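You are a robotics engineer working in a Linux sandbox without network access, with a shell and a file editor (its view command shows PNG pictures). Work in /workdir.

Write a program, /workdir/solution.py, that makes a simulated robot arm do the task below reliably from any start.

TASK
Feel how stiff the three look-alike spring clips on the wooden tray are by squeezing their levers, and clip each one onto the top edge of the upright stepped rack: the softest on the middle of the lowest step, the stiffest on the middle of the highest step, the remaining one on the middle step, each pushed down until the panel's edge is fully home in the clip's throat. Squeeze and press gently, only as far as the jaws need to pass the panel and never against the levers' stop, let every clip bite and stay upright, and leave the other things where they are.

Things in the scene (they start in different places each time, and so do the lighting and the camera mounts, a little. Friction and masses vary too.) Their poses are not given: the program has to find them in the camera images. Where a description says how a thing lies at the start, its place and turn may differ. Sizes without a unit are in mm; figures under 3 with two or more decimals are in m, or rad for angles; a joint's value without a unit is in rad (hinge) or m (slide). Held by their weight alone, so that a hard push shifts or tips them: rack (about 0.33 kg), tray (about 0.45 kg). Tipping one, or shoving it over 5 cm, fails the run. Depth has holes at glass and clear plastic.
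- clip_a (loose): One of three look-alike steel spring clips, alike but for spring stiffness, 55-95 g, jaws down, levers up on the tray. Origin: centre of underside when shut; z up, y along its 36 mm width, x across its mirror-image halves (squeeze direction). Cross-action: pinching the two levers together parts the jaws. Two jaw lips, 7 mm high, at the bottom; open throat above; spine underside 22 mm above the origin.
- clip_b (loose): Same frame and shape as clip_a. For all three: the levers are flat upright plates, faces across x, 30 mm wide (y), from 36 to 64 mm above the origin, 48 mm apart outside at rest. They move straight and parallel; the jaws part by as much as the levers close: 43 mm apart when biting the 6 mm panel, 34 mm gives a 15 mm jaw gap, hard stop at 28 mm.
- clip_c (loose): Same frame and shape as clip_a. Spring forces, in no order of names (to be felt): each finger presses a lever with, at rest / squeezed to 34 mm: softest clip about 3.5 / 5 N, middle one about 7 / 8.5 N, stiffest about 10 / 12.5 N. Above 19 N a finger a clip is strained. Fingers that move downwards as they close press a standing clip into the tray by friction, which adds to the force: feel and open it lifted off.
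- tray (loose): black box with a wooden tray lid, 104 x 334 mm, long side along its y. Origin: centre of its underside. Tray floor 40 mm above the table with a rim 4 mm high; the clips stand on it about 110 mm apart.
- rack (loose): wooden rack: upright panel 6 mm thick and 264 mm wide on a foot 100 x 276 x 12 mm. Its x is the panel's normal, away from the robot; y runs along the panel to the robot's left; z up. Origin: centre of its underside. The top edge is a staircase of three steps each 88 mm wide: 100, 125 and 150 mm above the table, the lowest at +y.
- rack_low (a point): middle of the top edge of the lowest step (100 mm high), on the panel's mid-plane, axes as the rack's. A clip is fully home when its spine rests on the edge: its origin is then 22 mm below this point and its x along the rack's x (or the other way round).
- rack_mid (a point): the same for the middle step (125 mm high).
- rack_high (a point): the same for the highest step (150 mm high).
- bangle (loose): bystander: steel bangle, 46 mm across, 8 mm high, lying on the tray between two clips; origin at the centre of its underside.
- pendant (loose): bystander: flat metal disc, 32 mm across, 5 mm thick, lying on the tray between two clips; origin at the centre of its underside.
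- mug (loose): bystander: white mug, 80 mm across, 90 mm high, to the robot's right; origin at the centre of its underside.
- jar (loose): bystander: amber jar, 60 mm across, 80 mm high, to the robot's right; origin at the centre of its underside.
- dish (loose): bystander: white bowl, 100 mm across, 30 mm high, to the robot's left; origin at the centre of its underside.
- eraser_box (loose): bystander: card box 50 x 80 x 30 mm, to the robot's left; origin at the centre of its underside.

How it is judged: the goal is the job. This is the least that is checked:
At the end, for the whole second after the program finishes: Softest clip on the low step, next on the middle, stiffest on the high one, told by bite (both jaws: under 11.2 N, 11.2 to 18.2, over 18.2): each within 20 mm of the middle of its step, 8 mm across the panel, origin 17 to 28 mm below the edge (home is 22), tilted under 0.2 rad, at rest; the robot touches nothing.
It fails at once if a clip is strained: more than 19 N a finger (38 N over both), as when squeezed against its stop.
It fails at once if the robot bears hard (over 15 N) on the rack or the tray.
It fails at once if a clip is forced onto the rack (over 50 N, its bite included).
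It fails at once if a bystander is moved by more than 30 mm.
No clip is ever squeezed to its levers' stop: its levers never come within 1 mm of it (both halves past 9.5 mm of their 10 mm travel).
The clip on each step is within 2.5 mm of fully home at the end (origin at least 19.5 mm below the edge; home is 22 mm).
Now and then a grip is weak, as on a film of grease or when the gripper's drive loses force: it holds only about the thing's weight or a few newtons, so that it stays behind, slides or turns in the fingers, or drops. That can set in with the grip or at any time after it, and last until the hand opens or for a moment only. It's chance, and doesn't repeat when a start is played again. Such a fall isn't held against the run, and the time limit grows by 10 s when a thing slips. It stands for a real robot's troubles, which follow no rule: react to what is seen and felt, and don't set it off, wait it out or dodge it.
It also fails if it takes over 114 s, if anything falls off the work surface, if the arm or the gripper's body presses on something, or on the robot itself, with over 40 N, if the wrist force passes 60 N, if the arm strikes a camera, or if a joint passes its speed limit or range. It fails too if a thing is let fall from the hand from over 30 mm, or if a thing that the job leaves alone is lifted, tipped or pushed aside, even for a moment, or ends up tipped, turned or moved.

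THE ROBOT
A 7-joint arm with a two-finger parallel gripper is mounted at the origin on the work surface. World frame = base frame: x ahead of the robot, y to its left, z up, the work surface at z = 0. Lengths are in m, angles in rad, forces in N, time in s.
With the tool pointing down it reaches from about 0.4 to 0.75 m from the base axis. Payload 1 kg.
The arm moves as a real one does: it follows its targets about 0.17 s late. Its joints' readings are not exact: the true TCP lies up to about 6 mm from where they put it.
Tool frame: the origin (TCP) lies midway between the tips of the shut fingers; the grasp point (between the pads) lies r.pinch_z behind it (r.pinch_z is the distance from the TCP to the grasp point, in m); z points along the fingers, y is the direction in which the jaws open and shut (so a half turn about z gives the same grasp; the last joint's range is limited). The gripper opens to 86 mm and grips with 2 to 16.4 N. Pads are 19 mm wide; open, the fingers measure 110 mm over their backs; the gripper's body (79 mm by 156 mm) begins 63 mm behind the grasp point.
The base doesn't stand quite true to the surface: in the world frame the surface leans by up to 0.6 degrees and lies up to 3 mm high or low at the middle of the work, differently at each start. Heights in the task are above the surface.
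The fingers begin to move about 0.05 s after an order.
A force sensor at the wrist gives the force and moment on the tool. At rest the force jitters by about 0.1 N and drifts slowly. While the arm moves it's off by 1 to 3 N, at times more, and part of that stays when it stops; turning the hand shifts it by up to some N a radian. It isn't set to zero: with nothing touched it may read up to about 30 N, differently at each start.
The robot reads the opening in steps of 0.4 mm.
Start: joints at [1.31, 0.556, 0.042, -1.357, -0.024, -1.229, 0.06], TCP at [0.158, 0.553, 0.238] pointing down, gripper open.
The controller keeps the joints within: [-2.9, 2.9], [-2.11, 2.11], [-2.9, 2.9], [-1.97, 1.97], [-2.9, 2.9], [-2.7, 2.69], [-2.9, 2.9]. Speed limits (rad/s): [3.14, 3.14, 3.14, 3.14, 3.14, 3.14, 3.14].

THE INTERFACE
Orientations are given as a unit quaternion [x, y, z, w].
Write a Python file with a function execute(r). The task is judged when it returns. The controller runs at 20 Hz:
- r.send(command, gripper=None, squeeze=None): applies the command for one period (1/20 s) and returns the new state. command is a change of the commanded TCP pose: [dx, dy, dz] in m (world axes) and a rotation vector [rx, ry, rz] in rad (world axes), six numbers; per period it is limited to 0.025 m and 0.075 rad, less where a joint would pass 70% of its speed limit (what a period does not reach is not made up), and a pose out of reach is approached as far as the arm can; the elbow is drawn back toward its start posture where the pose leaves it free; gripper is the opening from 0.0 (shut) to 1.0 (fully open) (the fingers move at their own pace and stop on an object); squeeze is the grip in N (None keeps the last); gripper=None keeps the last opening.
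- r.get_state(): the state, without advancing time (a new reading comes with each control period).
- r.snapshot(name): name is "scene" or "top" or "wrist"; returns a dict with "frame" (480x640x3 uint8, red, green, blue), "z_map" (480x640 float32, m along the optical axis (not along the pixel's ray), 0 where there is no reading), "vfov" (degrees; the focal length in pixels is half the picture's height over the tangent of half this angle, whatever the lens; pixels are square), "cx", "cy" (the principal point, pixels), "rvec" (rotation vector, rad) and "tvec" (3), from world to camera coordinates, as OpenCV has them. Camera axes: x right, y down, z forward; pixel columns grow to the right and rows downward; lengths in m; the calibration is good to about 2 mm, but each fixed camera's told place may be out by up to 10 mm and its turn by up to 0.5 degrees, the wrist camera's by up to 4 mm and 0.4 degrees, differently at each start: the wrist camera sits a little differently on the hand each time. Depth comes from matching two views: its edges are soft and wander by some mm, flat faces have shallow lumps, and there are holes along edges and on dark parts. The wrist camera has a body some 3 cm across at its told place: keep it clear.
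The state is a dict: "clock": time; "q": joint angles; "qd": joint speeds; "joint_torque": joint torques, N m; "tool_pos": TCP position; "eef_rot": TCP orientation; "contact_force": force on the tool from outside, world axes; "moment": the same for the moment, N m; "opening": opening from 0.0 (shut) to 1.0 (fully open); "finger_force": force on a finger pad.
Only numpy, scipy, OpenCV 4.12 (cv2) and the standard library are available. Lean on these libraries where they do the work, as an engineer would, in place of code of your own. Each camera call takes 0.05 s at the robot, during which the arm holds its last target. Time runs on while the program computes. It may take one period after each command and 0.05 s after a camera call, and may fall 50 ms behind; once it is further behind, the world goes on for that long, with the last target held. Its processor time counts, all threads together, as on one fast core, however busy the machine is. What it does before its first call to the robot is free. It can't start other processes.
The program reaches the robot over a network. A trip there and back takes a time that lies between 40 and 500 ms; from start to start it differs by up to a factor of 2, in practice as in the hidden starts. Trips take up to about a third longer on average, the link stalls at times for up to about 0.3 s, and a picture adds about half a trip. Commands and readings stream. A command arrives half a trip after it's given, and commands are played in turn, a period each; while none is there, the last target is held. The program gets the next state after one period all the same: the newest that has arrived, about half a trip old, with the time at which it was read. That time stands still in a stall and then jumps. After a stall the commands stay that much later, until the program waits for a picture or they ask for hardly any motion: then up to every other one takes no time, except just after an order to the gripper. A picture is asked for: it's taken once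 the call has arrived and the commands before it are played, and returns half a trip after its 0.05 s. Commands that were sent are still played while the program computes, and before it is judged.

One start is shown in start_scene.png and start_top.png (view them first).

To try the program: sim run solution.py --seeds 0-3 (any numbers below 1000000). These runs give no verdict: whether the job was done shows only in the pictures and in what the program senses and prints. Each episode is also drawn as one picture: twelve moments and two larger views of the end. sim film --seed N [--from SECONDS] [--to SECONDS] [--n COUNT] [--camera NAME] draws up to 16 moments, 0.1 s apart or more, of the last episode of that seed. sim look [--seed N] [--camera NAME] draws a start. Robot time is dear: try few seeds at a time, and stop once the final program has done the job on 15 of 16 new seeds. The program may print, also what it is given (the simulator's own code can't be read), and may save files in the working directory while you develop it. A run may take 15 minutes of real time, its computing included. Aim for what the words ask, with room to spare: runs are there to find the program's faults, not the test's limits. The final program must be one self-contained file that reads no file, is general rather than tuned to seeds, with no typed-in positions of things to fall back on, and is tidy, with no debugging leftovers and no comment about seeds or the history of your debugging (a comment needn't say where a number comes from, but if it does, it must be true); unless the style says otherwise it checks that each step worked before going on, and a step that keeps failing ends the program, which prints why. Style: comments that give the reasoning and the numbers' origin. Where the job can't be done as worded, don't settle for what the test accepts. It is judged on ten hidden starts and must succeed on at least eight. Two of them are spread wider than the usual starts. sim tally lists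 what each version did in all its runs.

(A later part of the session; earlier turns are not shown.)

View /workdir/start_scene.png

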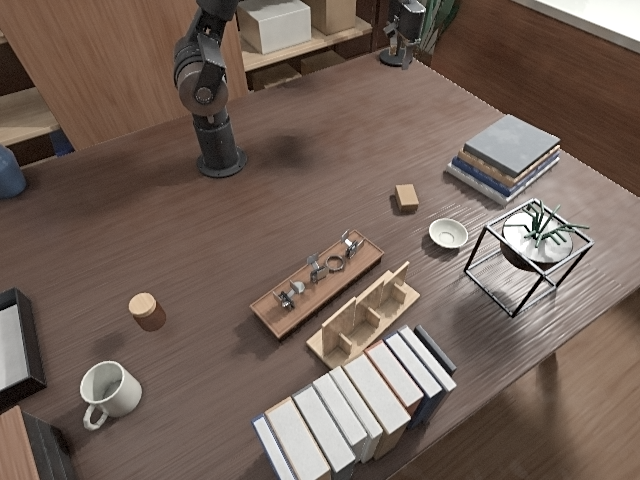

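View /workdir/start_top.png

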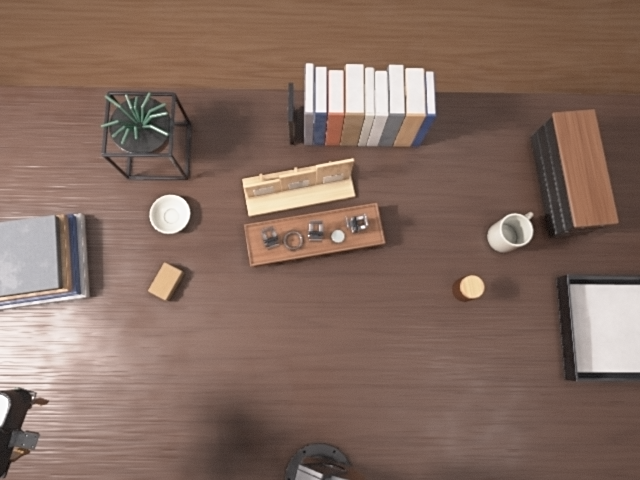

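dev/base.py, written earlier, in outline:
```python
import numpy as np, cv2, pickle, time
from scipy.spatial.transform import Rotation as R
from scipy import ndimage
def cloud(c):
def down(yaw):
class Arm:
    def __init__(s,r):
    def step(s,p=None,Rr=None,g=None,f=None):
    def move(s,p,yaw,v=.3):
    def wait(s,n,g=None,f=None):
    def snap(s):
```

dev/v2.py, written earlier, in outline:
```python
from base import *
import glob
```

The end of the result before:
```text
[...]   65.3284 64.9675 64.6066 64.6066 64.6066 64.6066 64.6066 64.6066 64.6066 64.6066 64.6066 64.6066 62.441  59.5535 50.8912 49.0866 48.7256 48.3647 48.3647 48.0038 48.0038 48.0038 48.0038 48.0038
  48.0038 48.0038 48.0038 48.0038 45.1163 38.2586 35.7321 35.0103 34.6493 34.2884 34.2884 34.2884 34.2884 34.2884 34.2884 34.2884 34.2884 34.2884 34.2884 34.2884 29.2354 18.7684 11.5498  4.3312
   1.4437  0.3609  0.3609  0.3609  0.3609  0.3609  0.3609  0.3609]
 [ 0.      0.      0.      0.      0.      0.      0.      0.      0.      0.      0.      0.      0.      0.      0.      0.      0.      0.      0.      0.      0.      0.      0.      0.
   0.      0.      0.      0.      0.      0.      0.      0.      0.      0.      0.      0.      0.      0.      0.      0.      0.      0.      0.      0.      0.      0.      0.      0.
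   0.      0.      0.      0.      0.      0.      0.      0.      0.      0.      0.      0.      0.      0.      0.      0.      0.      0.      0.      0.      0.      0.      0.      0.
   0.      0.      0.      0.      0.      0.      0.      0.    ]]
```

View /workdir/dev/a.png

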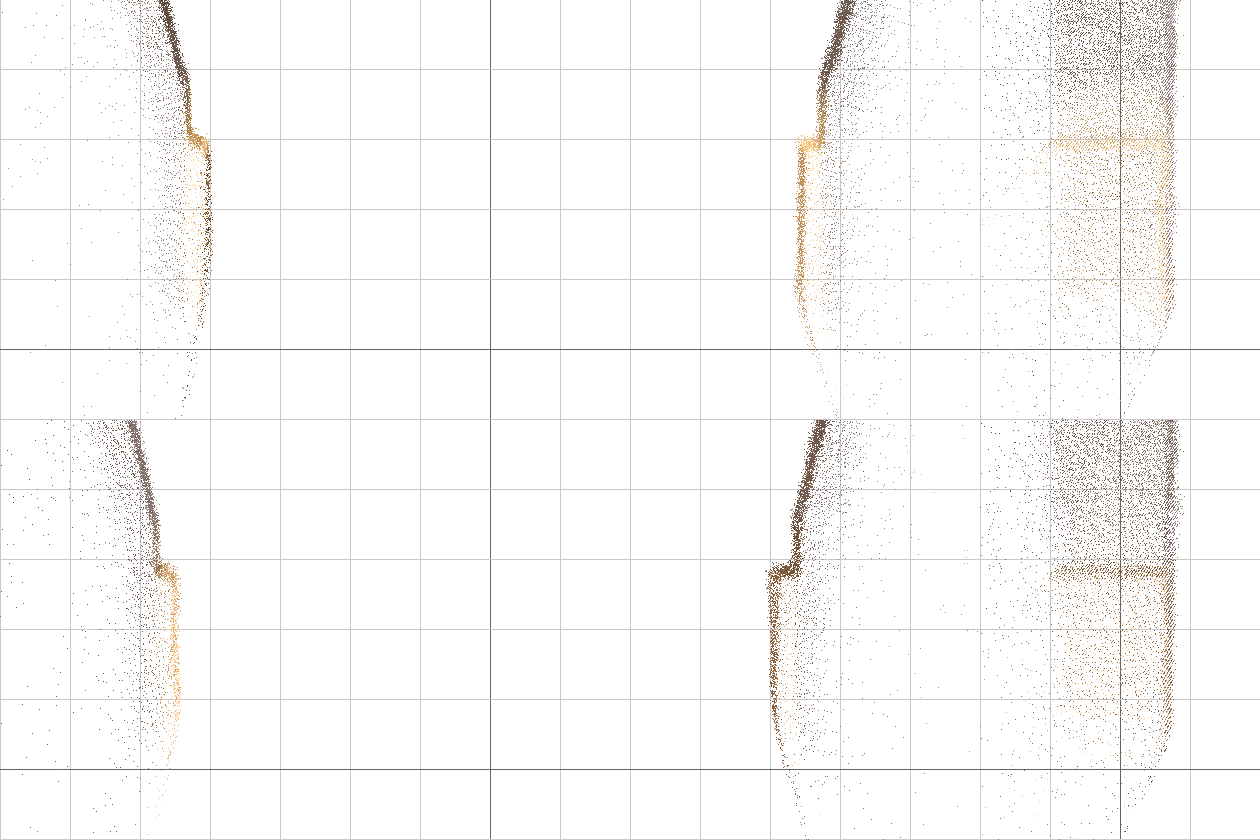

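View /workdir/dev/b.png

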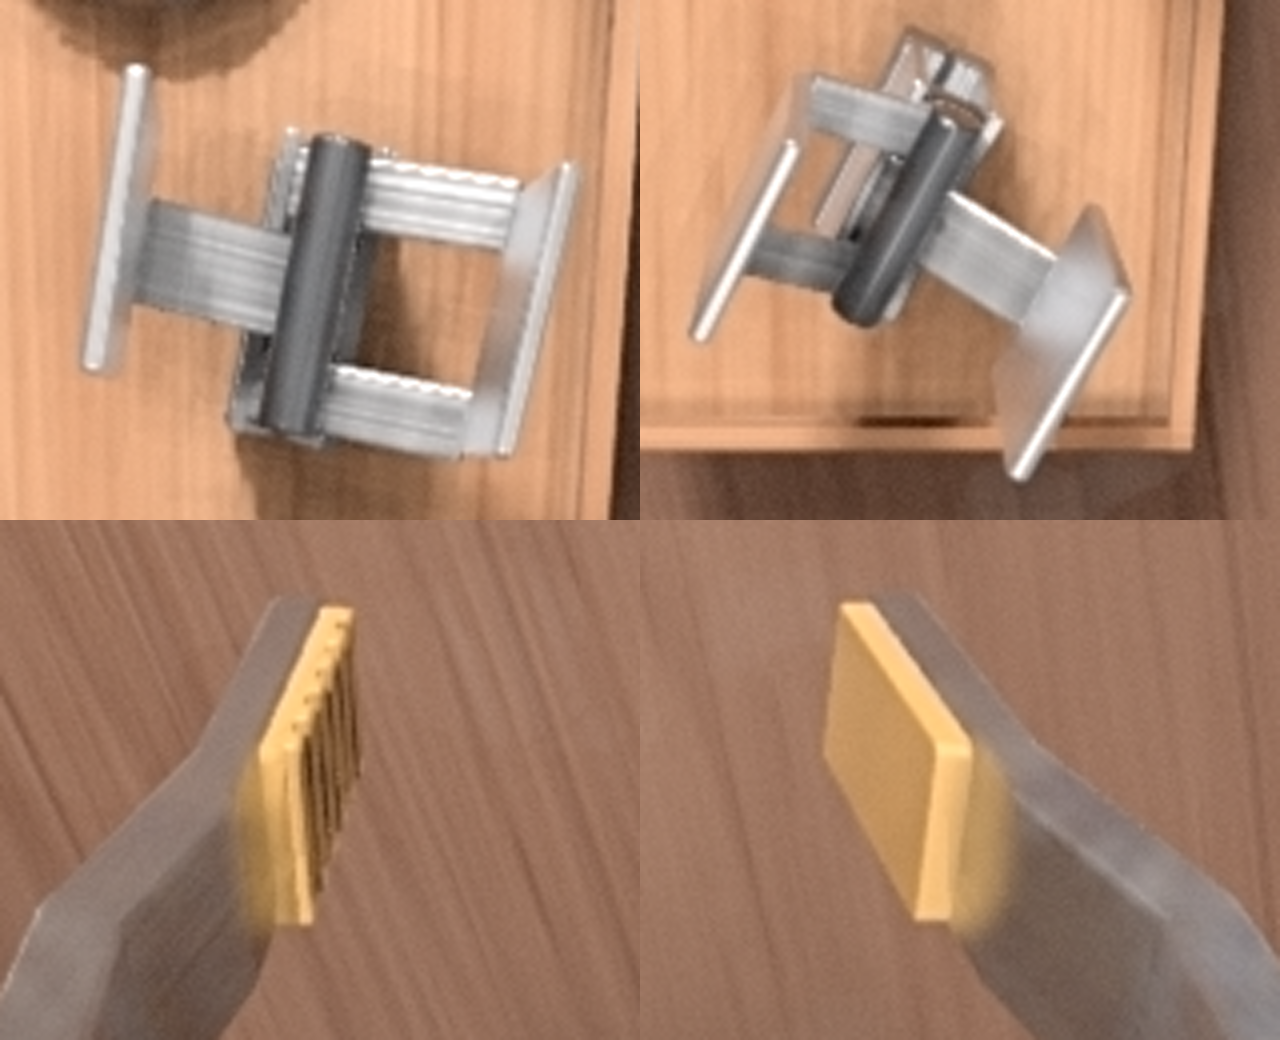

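```bash
cd /workdir; cat dev/base.py > dev/p2.py; cat >> dev/p2.py <<'E'
def pads(c):
    s=c['s'];Rt=R.from_quat(s['eef_rot']).as_matrix();T=((cloud(c)-s['tool_pos'])@Rt)[c['z_map']>0]
    w=s['opening']*.043
    q=T[(abs(T[:,0])<.02)&(abs(abs(T[:,1])-w)<.015)&(T[:,2]<-.009)&(T[:,2]>-.024)]
    fx=np.percentile(q[:,0],80);q2=q[(q[:,0]<fx-.004)&(q[:,0]>fx-.014)]
    l,r_=np.median(q2[q2[:,1]<0,1]),np.median(q2[q2[:,1]>0,1]);print('pads',fx,l,r_)
    return np.array([0,(l+r_)/2,0])
def pts(c,d):
    Rt=R.from_quat(c['s']['eef_rot']).as_matrix()
    return cloud(c)[c['z_map']>0]-Rt@d
def frame(x,y,a):
    return np.array([x,y]),np.array([[np.cos(a),-np.sin(a)],[np.sin(a),np.cos(a)]])
def clips(P,tray):
    o,M=frame(tray[0],tray[1],tray[4]);L=(P[:,:2]-o)@M;m=(abs(L[:,0])<.06)&(abs(L[:,1])<.18)
    P,L=P[m],L[m];z0=np.median(P[(abs(P[:,2]-.04)<.012)&(abs(L[:,0])<.04),2]);h=P[:,2]-z0
    m=(h>.05)&(h<.07);P,L=P[m],L[m];out=[]
    hist,e=np.histogram(L[:,1],np.arange(-.18,.181,.005));lab,n=ndimage.label(ndimage.binary_closing(hist>3,iterations=2))
    for sl, in ndimage.find_objects(lab):
        q=P[(L[:,1]>e[sl.start])&(L[:,1]<e[sl.stop])]
        if len(q)<80:continue
        c=q[:,:2].mean(0);u=M[:,0]
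        for i in range(3):
            s=(q[:,:2]-c)@u>0;a,b=q[s,:2].mean(0),q[~s,:2].mean(0);c=(a+b)/2;u=(a-b)/np.linalg.norm(a-b)
        out.append(np.array([*c,z0,np.arctan2(u[1],u[0]),np.linalg.norm(a-b),np.percentile(q[:,2],90)-z0]));print('clip',out[-1])
    return out
def rackfit(P,rack):
    o,M=frame(rack[0],rack[1],rack[4]);L=(P[:,:2]-o)@M
    m=(abs(L[:,0])<.025)&(abs(L[:,1])<.16)&(P[:,2]>.085)&(P[:,2]<.17);q=P[m];L=L[m]
    cs=[]
    for k,y in enumerate((.088,0,-.088)):
        s=abs(L[:,1]-y)<.025;z=np.percentile(q[s,2],70);s&=abs(q[:,2]-z)<.004;cs.append(np.median(q[s],0))
    cs=np.array(cs);u=cs[0,:2]-cs[2,:2];u/=np.linalg.norm(u);yaw=np.arctan2(-u[0],u[1]);z0=np.mean(cs[:,2]-[.1,.125,.15])
    t=(q[:,:2]-cs[1,:2])@u;lo,hi=np.percentile(t,[.3,99.7]);print('rack',cs,yaw,lo,hi)
    c=cs[1,:2]+u*(lo+hi)/2
    return [np.r_[c+u*y,z] for y,z in zip((.088,0,-.088),cs[:,2])],yaw
def execute(r):
    a=Arm(r);D={'top':r.snapshot('top'),'sn':[]};tray,rack=coarse(D['top'])
    def snap(n):
        a.wait(6);c=a.snap();c['name']=n;D['sn'].append(c);return c
    def fix(p,yaw):
        a.wait(10);a.move(a.p+(p-a.s['tool_pos']),yaw);return a.p-p
    d=pads(snap('pads'))
    a.move([*rack[:2],.25],rack[4]);steps,ry=rackfit(pts(snap('rack'),d),rack)
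    ey=np.array([-np.sin(tray[4]),np.cos(tray[4])])
    a.move([*(tray[:2]+.02*ey),.22],tray[4]);C=clips(pts(snap('tray'),d),tray)
    try:
      for k,c in enumerate(C):
        a.wait(1,.8,3)
        a.move([*c[:2],.22],c[3]);a.move([*c[:2],c[2]+.08],c[3])
        c=min(clips(pts(snap('pre'),d),tray),key=lambda e:np.linalg.norm(e[:2]-c[:2]))
        p=np.array([*c[:2],c[2]+.08]);off=fix(p,c[3])
        a.move(p+off-[0,0,.0415],c[3],.08);a.wait(5)
        i0=len(a.log)
        for g in np.linspace(68,44,12):a.step(g=g/86,f=3)
        a.wait(12)
        a.move(a.p+[0,0,.01],c[3]);snap('lift')
        for g in (46,42,38,35):
            a.wait(16,g/86,16);print(g,np.array([[l[1]['opening']*86,l[1]['finger_force']] for l in a.log[-8:]]).T)
        snap('open');F=a.s['finger_force'];j=0 if F<6.5 else 1 if F<10.4 else 2
        a.move([*a.p[:2],.22],c[3]);p=steps[j]+[0,0,.0385+.01];a.move([*p[:2],.22],ry);a.move(p,ry);off=fix(p,ry);snap('hover')
        a.move(p+off-[0,0,.028],ry,.03);a.wait(15);f0=a.s['contact_force'];i1=len(a.log)
        for i in range(70):
            a.step(a.p-[0,0,.0001])
            if a.s['contact_force'][2]-f0[2]>2.5:break
        a.wait(12)
        for g in np.linspace(35,60,20):a.step(g=g/86)
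        a.wait(12)
        print(np.array([[*((l[0]-steps[j])*1e3)[2:],*((l[1]['tool_pos']-steps[j])*1e3),*(l[1]['contact_force']-f0),l[1]['opening']*86,l[1]['finger_force']] for l in a.log[i1::4]]).round(1))
        a.move(a.p+[0,0,.04],ry);snap('done');a.move([*a.p[:2],.22],ry)
    finally:
        D['log']=a.log;D['d']=d
        pickle.dump(D,open('/workdir/dev/s2_%d.pk'%int(time.time()*1000),'wb'))
E
sim run dev/p2.py --seeds 2
```

```text
seed 2: ran (73.63 s)
  peaks (forces smoothed over 0.04 s; joint_speed as a share of its limit): {'wrist_N': 8.53, 'joint_speed': 0.3}
  printed:
    [ 0.6531 -0.0287  0.0523  0.2912 -0.2129  0.077 ]
    [ 0.5107  0.0262  0.1129  0.3352 -0.1436  0.04  ]
    snap 0.85 [-0.0001  0.0001  0.0001] [0.0003 0.     0.0001] [ 1.3096  0.5558  0.0436 -1.3569 -0.0216 -1.2292  0.0603]
    pads 0.005740817486559894 -0.04160980437111168 0.04358495160357399
    snap 5.3917 [ 0.0012 -0.0001  0.0002] [-0.0001 -0.0026  0.0019] [-0.032   0.7305  0.0543 -1.0058 -0.0369 -1.4035 -1.3452]
    rack [[ 0.654   0.0638  0.0995]
     [ 0.634  -0.0213  0.1244]
     [ 0.6125 -0.1072  0.1482]] -0.23773069427291463 -0.15425955521694779 0.11796788789615602
    snap 6.8667 [ 0.002  -0.0008  0.0001] [-0.0005 -0.0025 -0.0004] [ 0.1528  0.4685 -0.0268 -1.5684  0.0126 -1.1024 -1.3036]
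    clip [ 0.4915 -0.0891  0.0412 -0.3857  0.0434  0.0587]
    clip [ 0.5003  0.0182  0.0412 -0.3419  0.0445  0.0599]
    clip [ 0.5168  0.1277  0.0412 -0.0788  0.044   0.0614]
    snap 8.75 [ 0.0017 -0.0008  0.0019] [-0.0012 -0.0053 -0.0013] [-0.0643  0.5773 -0.0989 -1.7228  0.0718 -0.8397 -1.3787]
    clip [ 0.4901 -0.0918  0.0402 -0.3733  0.0475  0.0631]
    clip [ 0.4996  0.0182  0.0402 -0.3539  0.0443  0.0633]
    snap 12.9917 [ 0.0004 -0.0002 -0.0003] [-0.0003 -0.0008 -0.0006] [-0.0859  0.6233 -0.0755 -1.7645  0.0641 -0.7553 -1.3909]
    46 [[46.1991 46.1991 46.1991 46.1991 46.1991 46.1991 46.1991 46.1991]
     [ 7.1414  7.1414  7.141   7.1407  7.141   7.141   7.1409  7.141 ]]
    42 [[42.2289 42.2289 42.2289 42.2289 42.2289 42.2289 42.2289 42.2289]
     [ 7.529   7.5319  7.5332  7.5336  7.5339  7.534   7.5338  7.5338]]
    38 [[38.2586 38.2586 38.2586 38.2586 38.2586 38.2586 38.2586 38.2586]
     [ 7.9209  7.9233  7.9255  7.9264  7.9269  7.9267  7.9267  7.927 ]]
    35 [[35.3712 35.3712 35.3712 35.3712 35.3712 35.3712 35.3712 35.3712]
     [ 8.2186  8.2208  8.2214  8.2212  8.2215  8.2215  8.2214  8.2214]]
    snap 16.7917 [ 0.0014 -0.0002  0.0003] [-0.0004 -0.0029 -0.0002] [-0.09    0.6211 -0.0694 -1.7648  0.0589 -0.7548 -1.3865]
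    snap 20.3167 [ 0.0009 -0.0002 -0.001 ] [-0.0006 -0.0004 -0.0008] [-0.0646  0.7237  0.0725 -1.2544 -0.0528 -1.1649 -1.3216]
    [[18.8 -0.8 -2.4 19.2 -0.1 -0.  -0.1 35.4  8.2]
     [18.4 -0.7 -1.7 19.2 -0.2 -0.1  0.1 35.4  8.2]
     [18.  -0.6 -1.9 19.2 -0.1  0.1  0.1 35.4  8.2]
     [17.6 -0.7 -1.9 19.  -0.3 -0.   0.5 35.4  8.2]
     [17.2 -0.5 -1.9 18.4 -0.1  0.5  0.8 35.4  8.2]
     [16.8 -0.5 -1.9 18.4 -0.5  0.3  2.1 35.4  8.2]
     [16.7 -0.2 -1.9 18.4 -0.6  0.5  4.  35.4  8.2]
     [16.7 -0.  -2.  18.3 -0.7  0.4  6.1 35.4  8.3]
     [16.7  0.  -2.  18.3 -0.6  0.6  6.8 35.4  8.3]
     [16.7  0.  -2.  18.3 -0.5  0.6  6.7 35.4  8.3]
     [16.7  0.  -2.  18.3 -0.4  0.6  6.8 36.1  8.2]
     [16.7 -1.4 -1.7 18.2 -2.7  1.3  8.1 41.5  5.9]
     [16.7 -2.3 -1.9 15.1 -0.5  0.5  0.2 46.6  0. ]
     [16.7 -1.8 -1.6 15.5 -0.5  0.3  0.6 48.7  0. ]
     [16.7 -1.8 -1.7 15.3 -0.3  0.4  0.3 55.6  0. ]
     [16.7 -2.  -1.6 15.2 -0.5  0.3  0.6 59.6  0. ]
     [16.7 -1.9 -1.9 15.4 -0.3  0.1  0.8 59.9  0. ]]
    snap 26.925 [ 0.001  -0.0002 -0.0003] [ 0.     -0.0018 -0.0005] [-0.069   0.7121  0.0804 -1.2437 -0.0566 -1.1862 -1.3195]
    snap 29.325 [ 0.0024 -0.0003  0.0022] [-0.0003 -0.0063 -0.0007] [ 0.1066  0.5621 -0.0328 -1.7376  0.0225 -0.836  -1.1643]
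    clip [ 0.4995  0.0186  0.0408 -0.3629  0.0467  0.0631]
    clip [ 0.5155  0.1256  0.0408 -0.1698  0.0443  0.0639]
    snap 33.5833 [ 0.0007 -0.0003 -0.0003] [-0.0007 -0.0012 -0.0006] [ 0.1225  0.6187 -0.0535 -1.7671  0.0442 -0.7559 -1.1606]
    46 [[46.1991 46.1991 46.1991 46.1991 46.1991 46.1991 46.1991 46.1991]
     [ 3.6631  3.6626  3.6627  3.6623  3.6624  3.6627  3.6625  3.6624]]
    42 [[42.2289 42.2289 42.2289 42.2289 42.2289 42.2289 42.2289 42.2289]
     [ 4.0104  4.0137  4.0157  4.0165  4.0165  4.0169  4.0164  4.0169]]
    38 [[38.2586 38.2586 38.2586 38.2586 38.2586 38.2586 38.2586 38.2586]
     [ 4.365   4.3694  4.3702  4.3707  4.3712  4.3712  4.371   4.3712]]
    35 [[35.0103 35.0103 35.0103 35.0103 35.0103 35.0103 35.0103 35.0103]
     [ 4.6339  4.6357  4.6365  4.6368  4.637   4.6369  4.637   4.637 ]]
    snap 37.4167 [ 0.0014 -0.0002  0.0007] [-0.0004 -0.0033 -0.0004] [ 0.1247  0.618  -0.0568 -1.7651  0.047  -0.7564 -1.1631]
    snap 40.9 [ 0.0012 -0.0005  0.0003] [-0.0006 -0.0026 -0.0005] [ 0.0613  0.7903  0.0869 -1.2046 -0.0687 -1.147  -1.1819]
    [[15.6  0.9 -2.1 18.4  0.2 -0.2  0.1 35.   4.7]
     [15.2  0.9 -2.  18.4  0.2 -0.1 -0.  35.   4.7]
     [14.8  1.  -2.1 18.4  0.1  0.  -0.  35.   4.7]
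     [14.4  1.2 -2.1 18.4  0.1  0.1  0.4 35.   4.7]
     [14.   1.2 -2.1 18.4  0.3  0.3  0.5 35.   4.7]
     [13.6  1.4 -2.2 18.3  0.2  0.2  1.8 35.   4.4]
     [13.2  1.4 -2.3 17.6 -0.   0.1  1.5 35.   4.6]
     [12.8  1.3 -2.3 17.1 -0.1  0.   1.7 35.   4.6]
     [12.4  1.3 -2.4 16.7  0.1 -0.1  1.9 35.   4.6]
     [12.   1.3 -2.4 16.4 -0.1 -0.2  1.9 35.   4.6]
     [11.6  1.3 -2.5 15.9 -0.2 -0.1  1.8 35.   4.6]
     [11.2  1.3 -2.5 15.6 -0.2  0.1  1.7 35.   4.6]
     [10.8  1.3 -2.6 15.3 -0.2 -0.   1.6 35.   4.6]
     [10.4  1.3 -2.6 14.8 -0.2 -0.4  1.8 35.   4.6]
     [10.   1.3 -2.6 14.4 -0.2 -0.2  1.7 35.   4.6]
     [ 9.6  1.3 -2.7 13.9 -0.  -0.4  1.7 35.   4.6]
     [ 9.2  1.3 -2.7 13.5  0.  -0.5  1.5 35.   4.6]
     [ 8.8  1.3 -2.7 13.1  0.1 -0.5  1.5 35.   4.6]
     [ 8.7  1.3 -2.7 12.7 -0.2 -0.3  1.6 35.   4.6]
     [ 8.7  1.3 -2.7 12.4 -0.1 -0.3  1.7 35.   4.6]
     [ 8.7  1.3 -2.7 12.3 -0.1 -0.3  1.5 35.   4.6]
     [ 8.7  1.3 -2.8 12.4 -0.1 -0.4  1.8 35.   4.6]
     [ 8.7  0.7 -2.6 11.9 -1.  -0.3  0.4 36.8  3.9]
     [ 8.7 -0.8 -2.3 10.8 -1.3 -0.  -1.6 40.8  3.1]
     [ 8.7 -1.6 -2.8  7.6  0.7 -0.7 -7.  46.6  0. ]
     [ 8.7 -1.5 -2.6  7.6  0.8 -1.  -6.8 51.3  0. ]
     [ 8.7 -1.5 -2.6  7.6  0.8 -0.6 -6.9 56.7  0. ]
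     [ 8.7 -1.4 -2.7  7.7  0.7 -0.8 -6.7 59.9  0. ]
     [ 8.7 -1.4 -2.8  7.7  0.8 -0.8 -6.8 59.9  0. ]]
    snap 49.9083 [ 0.0008 -0.0005 -0.0004] [-0.0008 -0.0015 -0.0011] [ 0.0579  0.7849  0.0936 -1.2015 -0.0733 -1.157  -1.1784]
    snap 52.3417 [ 0.0023 -0.0001  0.0024] [ 0.0011 -0.0061 -0.0007] [ 0.2678  0.6012  0.0283 -1.6527 -0.0216 -0.8819 -1.1866]
    clip [ 0.5167  0.1282  0.0411 -0.1151  0.0471  0.0634]
    snap 56.65 [ 0.0009 -0.0003 -0.0001] [-0.0001 -0.0019 -0.0005] [ 0.3011  0.6608 -0.0184 -1.67    0.0147 -0.8092 -1.1788]
    46 [[46.1991 46.1991 46.1991 46.1991 46.1991 46.1991 46.1991 46.1991]
     [10.1946 10.194  10.1938 10.1937 10.1936 10.194  10.1939 10.1937]]
    42 [[42.2289 42.2289 42.2289 42.2289 42.2289 42.2289 42.2289 42.2289]
     [10.8667 10.8735 10.8751 10.8751 10.8751 10.8758 10.8757 10.8758]]
    38 [[38.2586 38.2586 38.2586 38.2586 38.2586 38.2586 38.2586 38.2586]
     [11.5531 11.5557 11.5571 11.5576 11.5577 11.5576 11.558  11.5577]]
    35 [[35.3712 35.3712 35.3712 35.3712 35.3712 35.3712 35.3712 35.3712]
     [12.0611 12.0663 12.0679 12.0683 12.0689 12.069  12.0692 12.0688]]
    snap 60.4417 [ 0.0011 -0.0003  0.0003] [-0.     -0.0024 -0.0004] [ 0.3058  0.6619 -0.0258 -1.6675  0.0209 -0.8102 -1.1842]
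    snap 64.5083 [ 0.0011 -0.0003  0.    ] [-0.0002 -0.0021 -0.0004] [-0.1851  0.688   0.041  -1.2479 -0.0278 -1.2041 -1.4762]
    [[19.4 -0.5 -0.  19.6  0.   0.2  0.1 35.4 12.1]
     [19.  -0.5 -0.  19.4 -0.2 -0.   0.1 35.4 12.1]
     [18.6 -0.5 -0.  19.1 -0.2  0.1  0.  35.4 12.1]
     [18.2 -0.5 -0.1 19.  -0.   0.1  0.1 35.4 12.1]
     [17.8 -0.4 -0.  18.6 -0.1  0.1 -0.  35.4 12.1]
     [17.4 -0.4 -0.1 18.3 -0.2 -0.1  0.1 35.4 12.1]
     [17.  -0.4 -0.  18.1 -0.2  0.   0.2 35.4 12.1]
     [16.6 -0.2 -0.1 18.1 -0.2  0.1  1.2 35.4 12.1]
     [16.2 -0.1 -0.1 18.1 -0.3  0.3  2.3 35.4 12.1]
     [16.   0.  -0.2 18.1 -0.3  0.4  3.4 35.4 12.1]
     [16.   0.4 -0.2 18.  -0.6  0.7  6.1 35.4 12.1]
     [16.   0.5 -0.2 18.  -0.6  0.6  7.2 35.4 12.1]
     [16.   0.5 -0.3 18.  -0.8  0.6  7.1 35.4 12.1]
     [16.   0.5 -0.3 18.  -0.8  0.7  7.2 35.7 12.1]
     [16.   0.4 -0.2 17.9 -1.   0.8  7.2 40.1 10.8]
     [16.  -1.4  0.  14.6 -0.1 -0.   0.5 45.5  0. ]
     [16.  -1.3  0.2 14.4 -0.3 -0.   0.6 49.8  0. ]
     [16.  -1.4  0.1 14.5 -0.6  0.   0.8 54.9  0. ]
     [16.  -1.2  0.2 14.6 -0.   0.2  1.2 59.6  0. ]
     [16.  -1.2  0.3 14.6 -0.4  0.2  0.8 59.9  0. ]]
    snap 71.7167 [ 0.001  -0.0003 -0.0003] [-0.0001 -0.0018 -0.0006] [-0.2041  0.6738  0.0755 -1.2461 -0.05   -1.2217 -1.4604]
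seed 2 drawn, picture: /workdir/pics/film_5_2.png
1 run
```

```bash
cd /workdir/dev; cat > v3.py <<'E'
from base import *
import glob
D=pickle.load(open(sorted(glob.glob('s2_*.pk'))[-1],'rb'))
S=D['sn'][3:]
cv2.imwrite('a.png',np.vstack([np.hstack([cv2.resize(c['frame'][170:410,230:450,::-1],None,fx=1.7,fy=1.7,interpolation=cv2.INTER_CUBIC) for c in S[i:i+5]]) for i in (0,5,10)]))
L=[l for l in D['log'] if 44<l[1]['clock']<49.5]
print(np.array([[l[1]['clock'],l[0][2]*1e3,*(l[1]['tool_pos']*1e3),*(l[1]['contact_force']),l[1]['opening']*86,l[1]['finger_force']] for l in L]).round(2))
E
python3 v3.py
```

View /workdir/dev/a.png

View /workdir/pics/film_5_2.png

```text
[[ 44.02 113.35 651.66 ...  -9.51  35.01   4.66]
 [ 44.08 113.25 651.71 ...  -9.54  35.01   4.66]
 [ 44.12 113.15 651.74 ...  -9.12  35.01   4.65]
 ...
 [ 49.38 148.15 645.84 ... -17.5   59.91   0.  ]
 [ 49.42 148.15 648.06 ... -16.89  59.91   0.  ]
 [ 49.48 148.15 649.23 ... -17.92  59.91   0.  ]]
```

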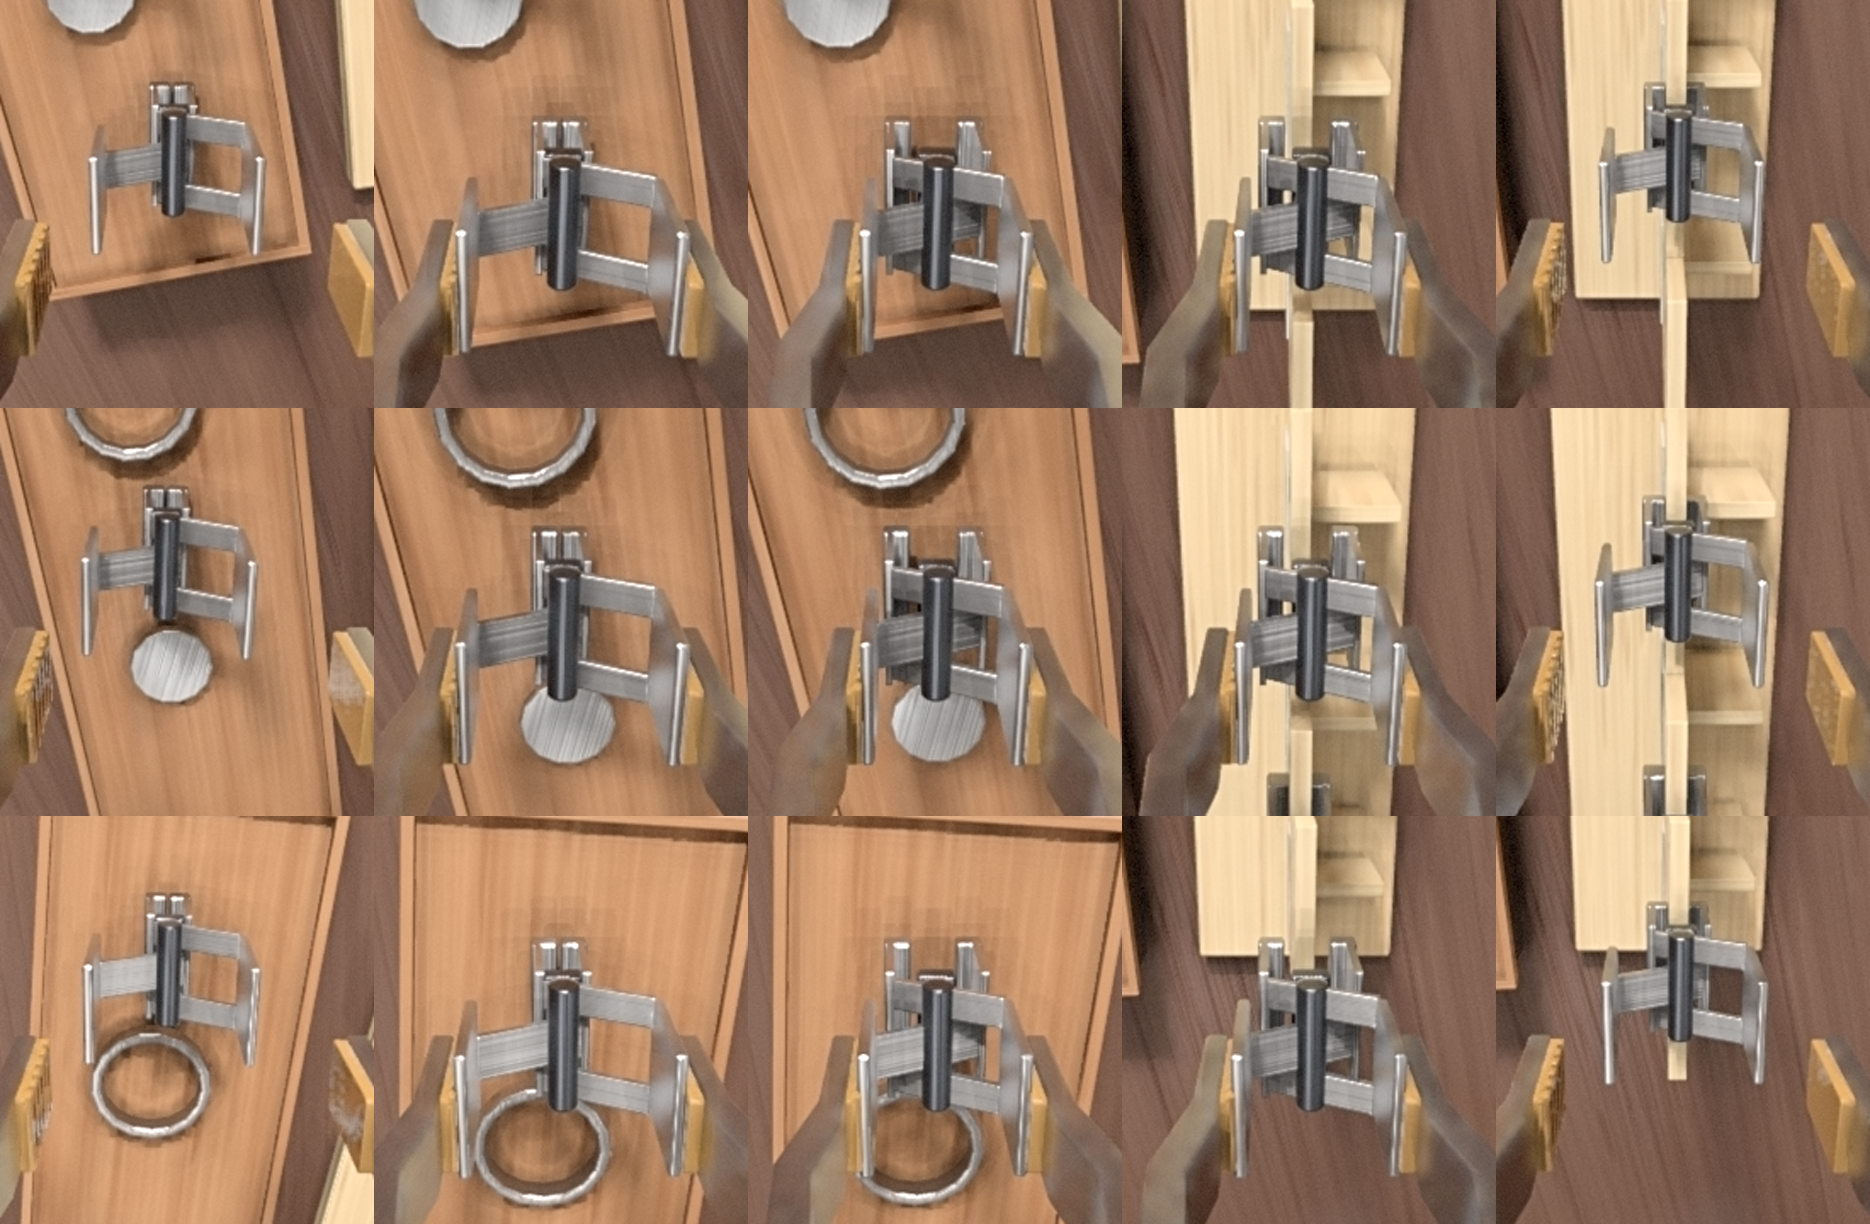

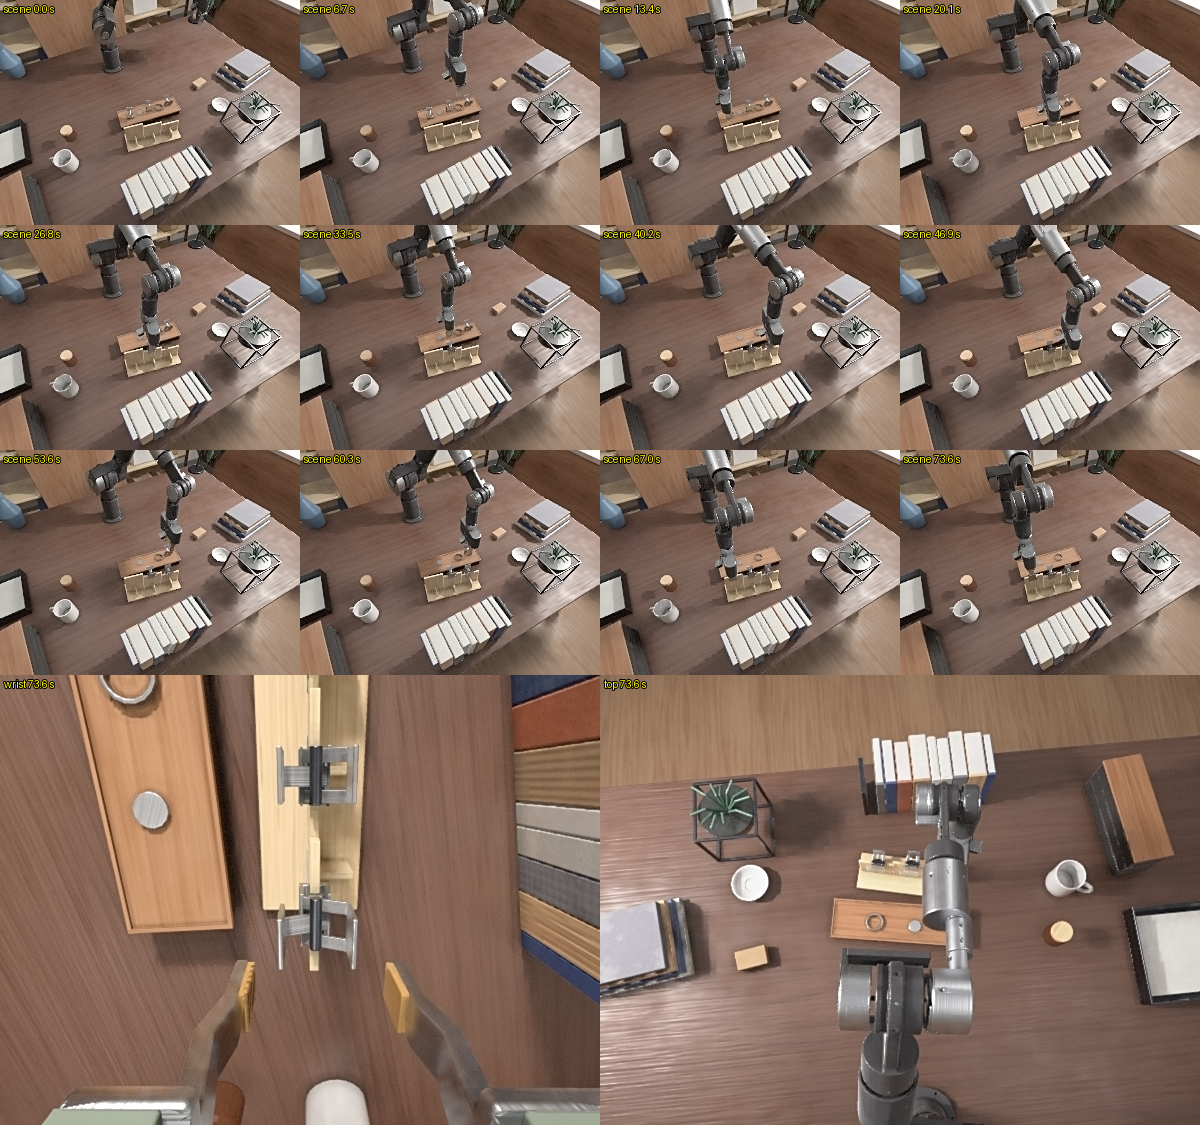

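```bash
cd /workdir/dev; cat > v4.py <<'E'
from v2 import *
D=pickle.load(open(sorted(glob.glob('s2_*.pk'))[-1],'rb'))
rows=[]
for c in D['sn'][4:8]:
    s=c['s'];Rt=R.from_quat(s['eef_rot']).as_matrix();T=(cloud(c)-s['tool_pos'])@Rt-D['d']
    m=(c['z_map']>0)&(abs(T[...,0])<.05)&(abs(T[...,1])<.04)&(T[...,2]<.09)&(T[...,2]>-.04)
    q=T[m]*[1,1,-1]+[0,0,.0385];col=cv2.applyColorMap(np.clip((q[:,0]+.02)/.04*255,0,255).astype('u1')[:,None],cv2.COLORMAP_TURBO)[:,0]
    col2=cv2.applyColorMap(np.clip(abs(q[:,1])/.03*255,0,255).astype('u1')[:,None],cv2.COLORMAP_TURBO)[:,0]
    col3=cv2.applyColorMap(np.clip(q[:,2]/.07*255,0,255).astype('u1')[:,None],cv2.COLORMAP_TURBO)[:,0]
    if c['name']=='done':q[:,2]+=.03
    def pl(p,col,r):return cv2.erode(plot([(p,col)],r,5000),np.ones((2,2),'u1'))
    rows.append(np.hstack([pl(q[:,[1,2]],col,((-.04,.04),(-.025,.075))),pl(q[:,[0,2]],col2,((-.04,.05),(-.025,.075))),pl(q[:,[1,0]],col3,((-.04,.04),(-.05,.05)))]))
cv2.imwrite('a.png',np.vstack(rows))
E
python3 v4.py
```

View /workdir/dev/a.png

```text
Traceback (most recent call last):
  File "/workdir/dev/v4.py", line 12, in <module>
    rows.append(np.hstack([pl(q[:,[1,2]],col,((-.04,.04),(-.025,.075))),pl(q[:,[0,2]],col2,((-.04,.05),(-.025,.075))),pl(q[:,[1,0]],col3,((-.04,.04),(-.05,.05)))]))
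                           ~~^^^^^^^^^^^^^^^^^^^^^^^^^^^^^^^^^^^^^^^^^^
  File "/workdir/dev/v4.py", line 11, in pl
    def pl(p,col,r):return cv2.erode(plot([(p,col)],r,5000),np.ones((2,2),'u1'))
                                     ~~~~^^^^^^^^^^^^^^^^^^
  File "/workdir/dev/v2.py", line 9, in plot
    u=((p[:,0]-a)*sc).astype(int);v=im.shape[0]-1-((p[:,1]-c)*sc).astype(int);m=(u>=0)&(u<im.shape[1])&(v>=0)&(v<im.shape[0]);im[v[m],u[m]]=col
                                                                                                                              ~~^^^^^^^^^^^
ValueError: shape mismatch: value array of shape (30486,3) could not be broadcast to indexing result of shape (29680,3)
```

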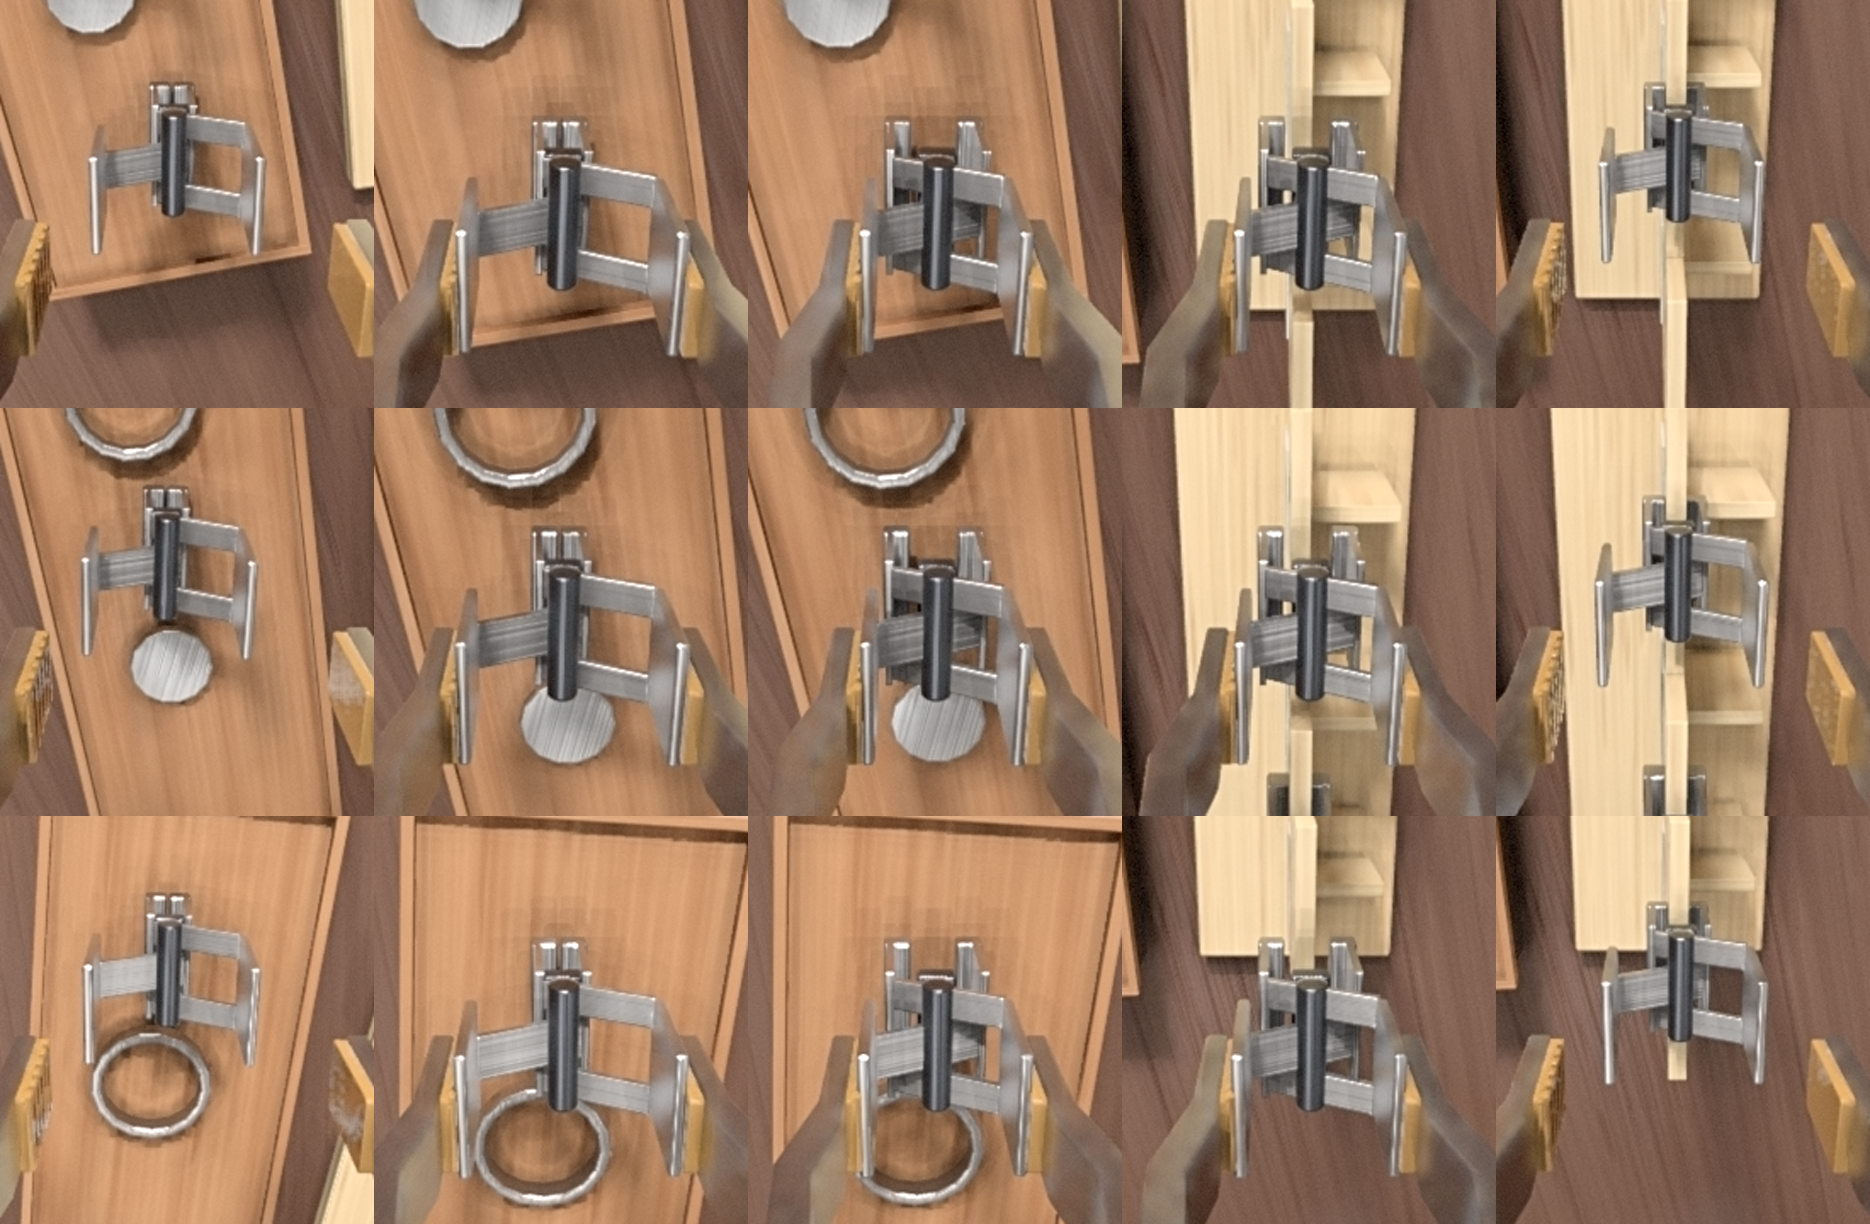

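```bash
cd /workdir/dev; sed -i 's/im\[v\[m\],u\[m\]\]=col/im[v[m],u[m]]=col[m] if np.ndim(col)>1 else col/' v2.py; python3 v4.py
```

View /workdir/dev/a.png

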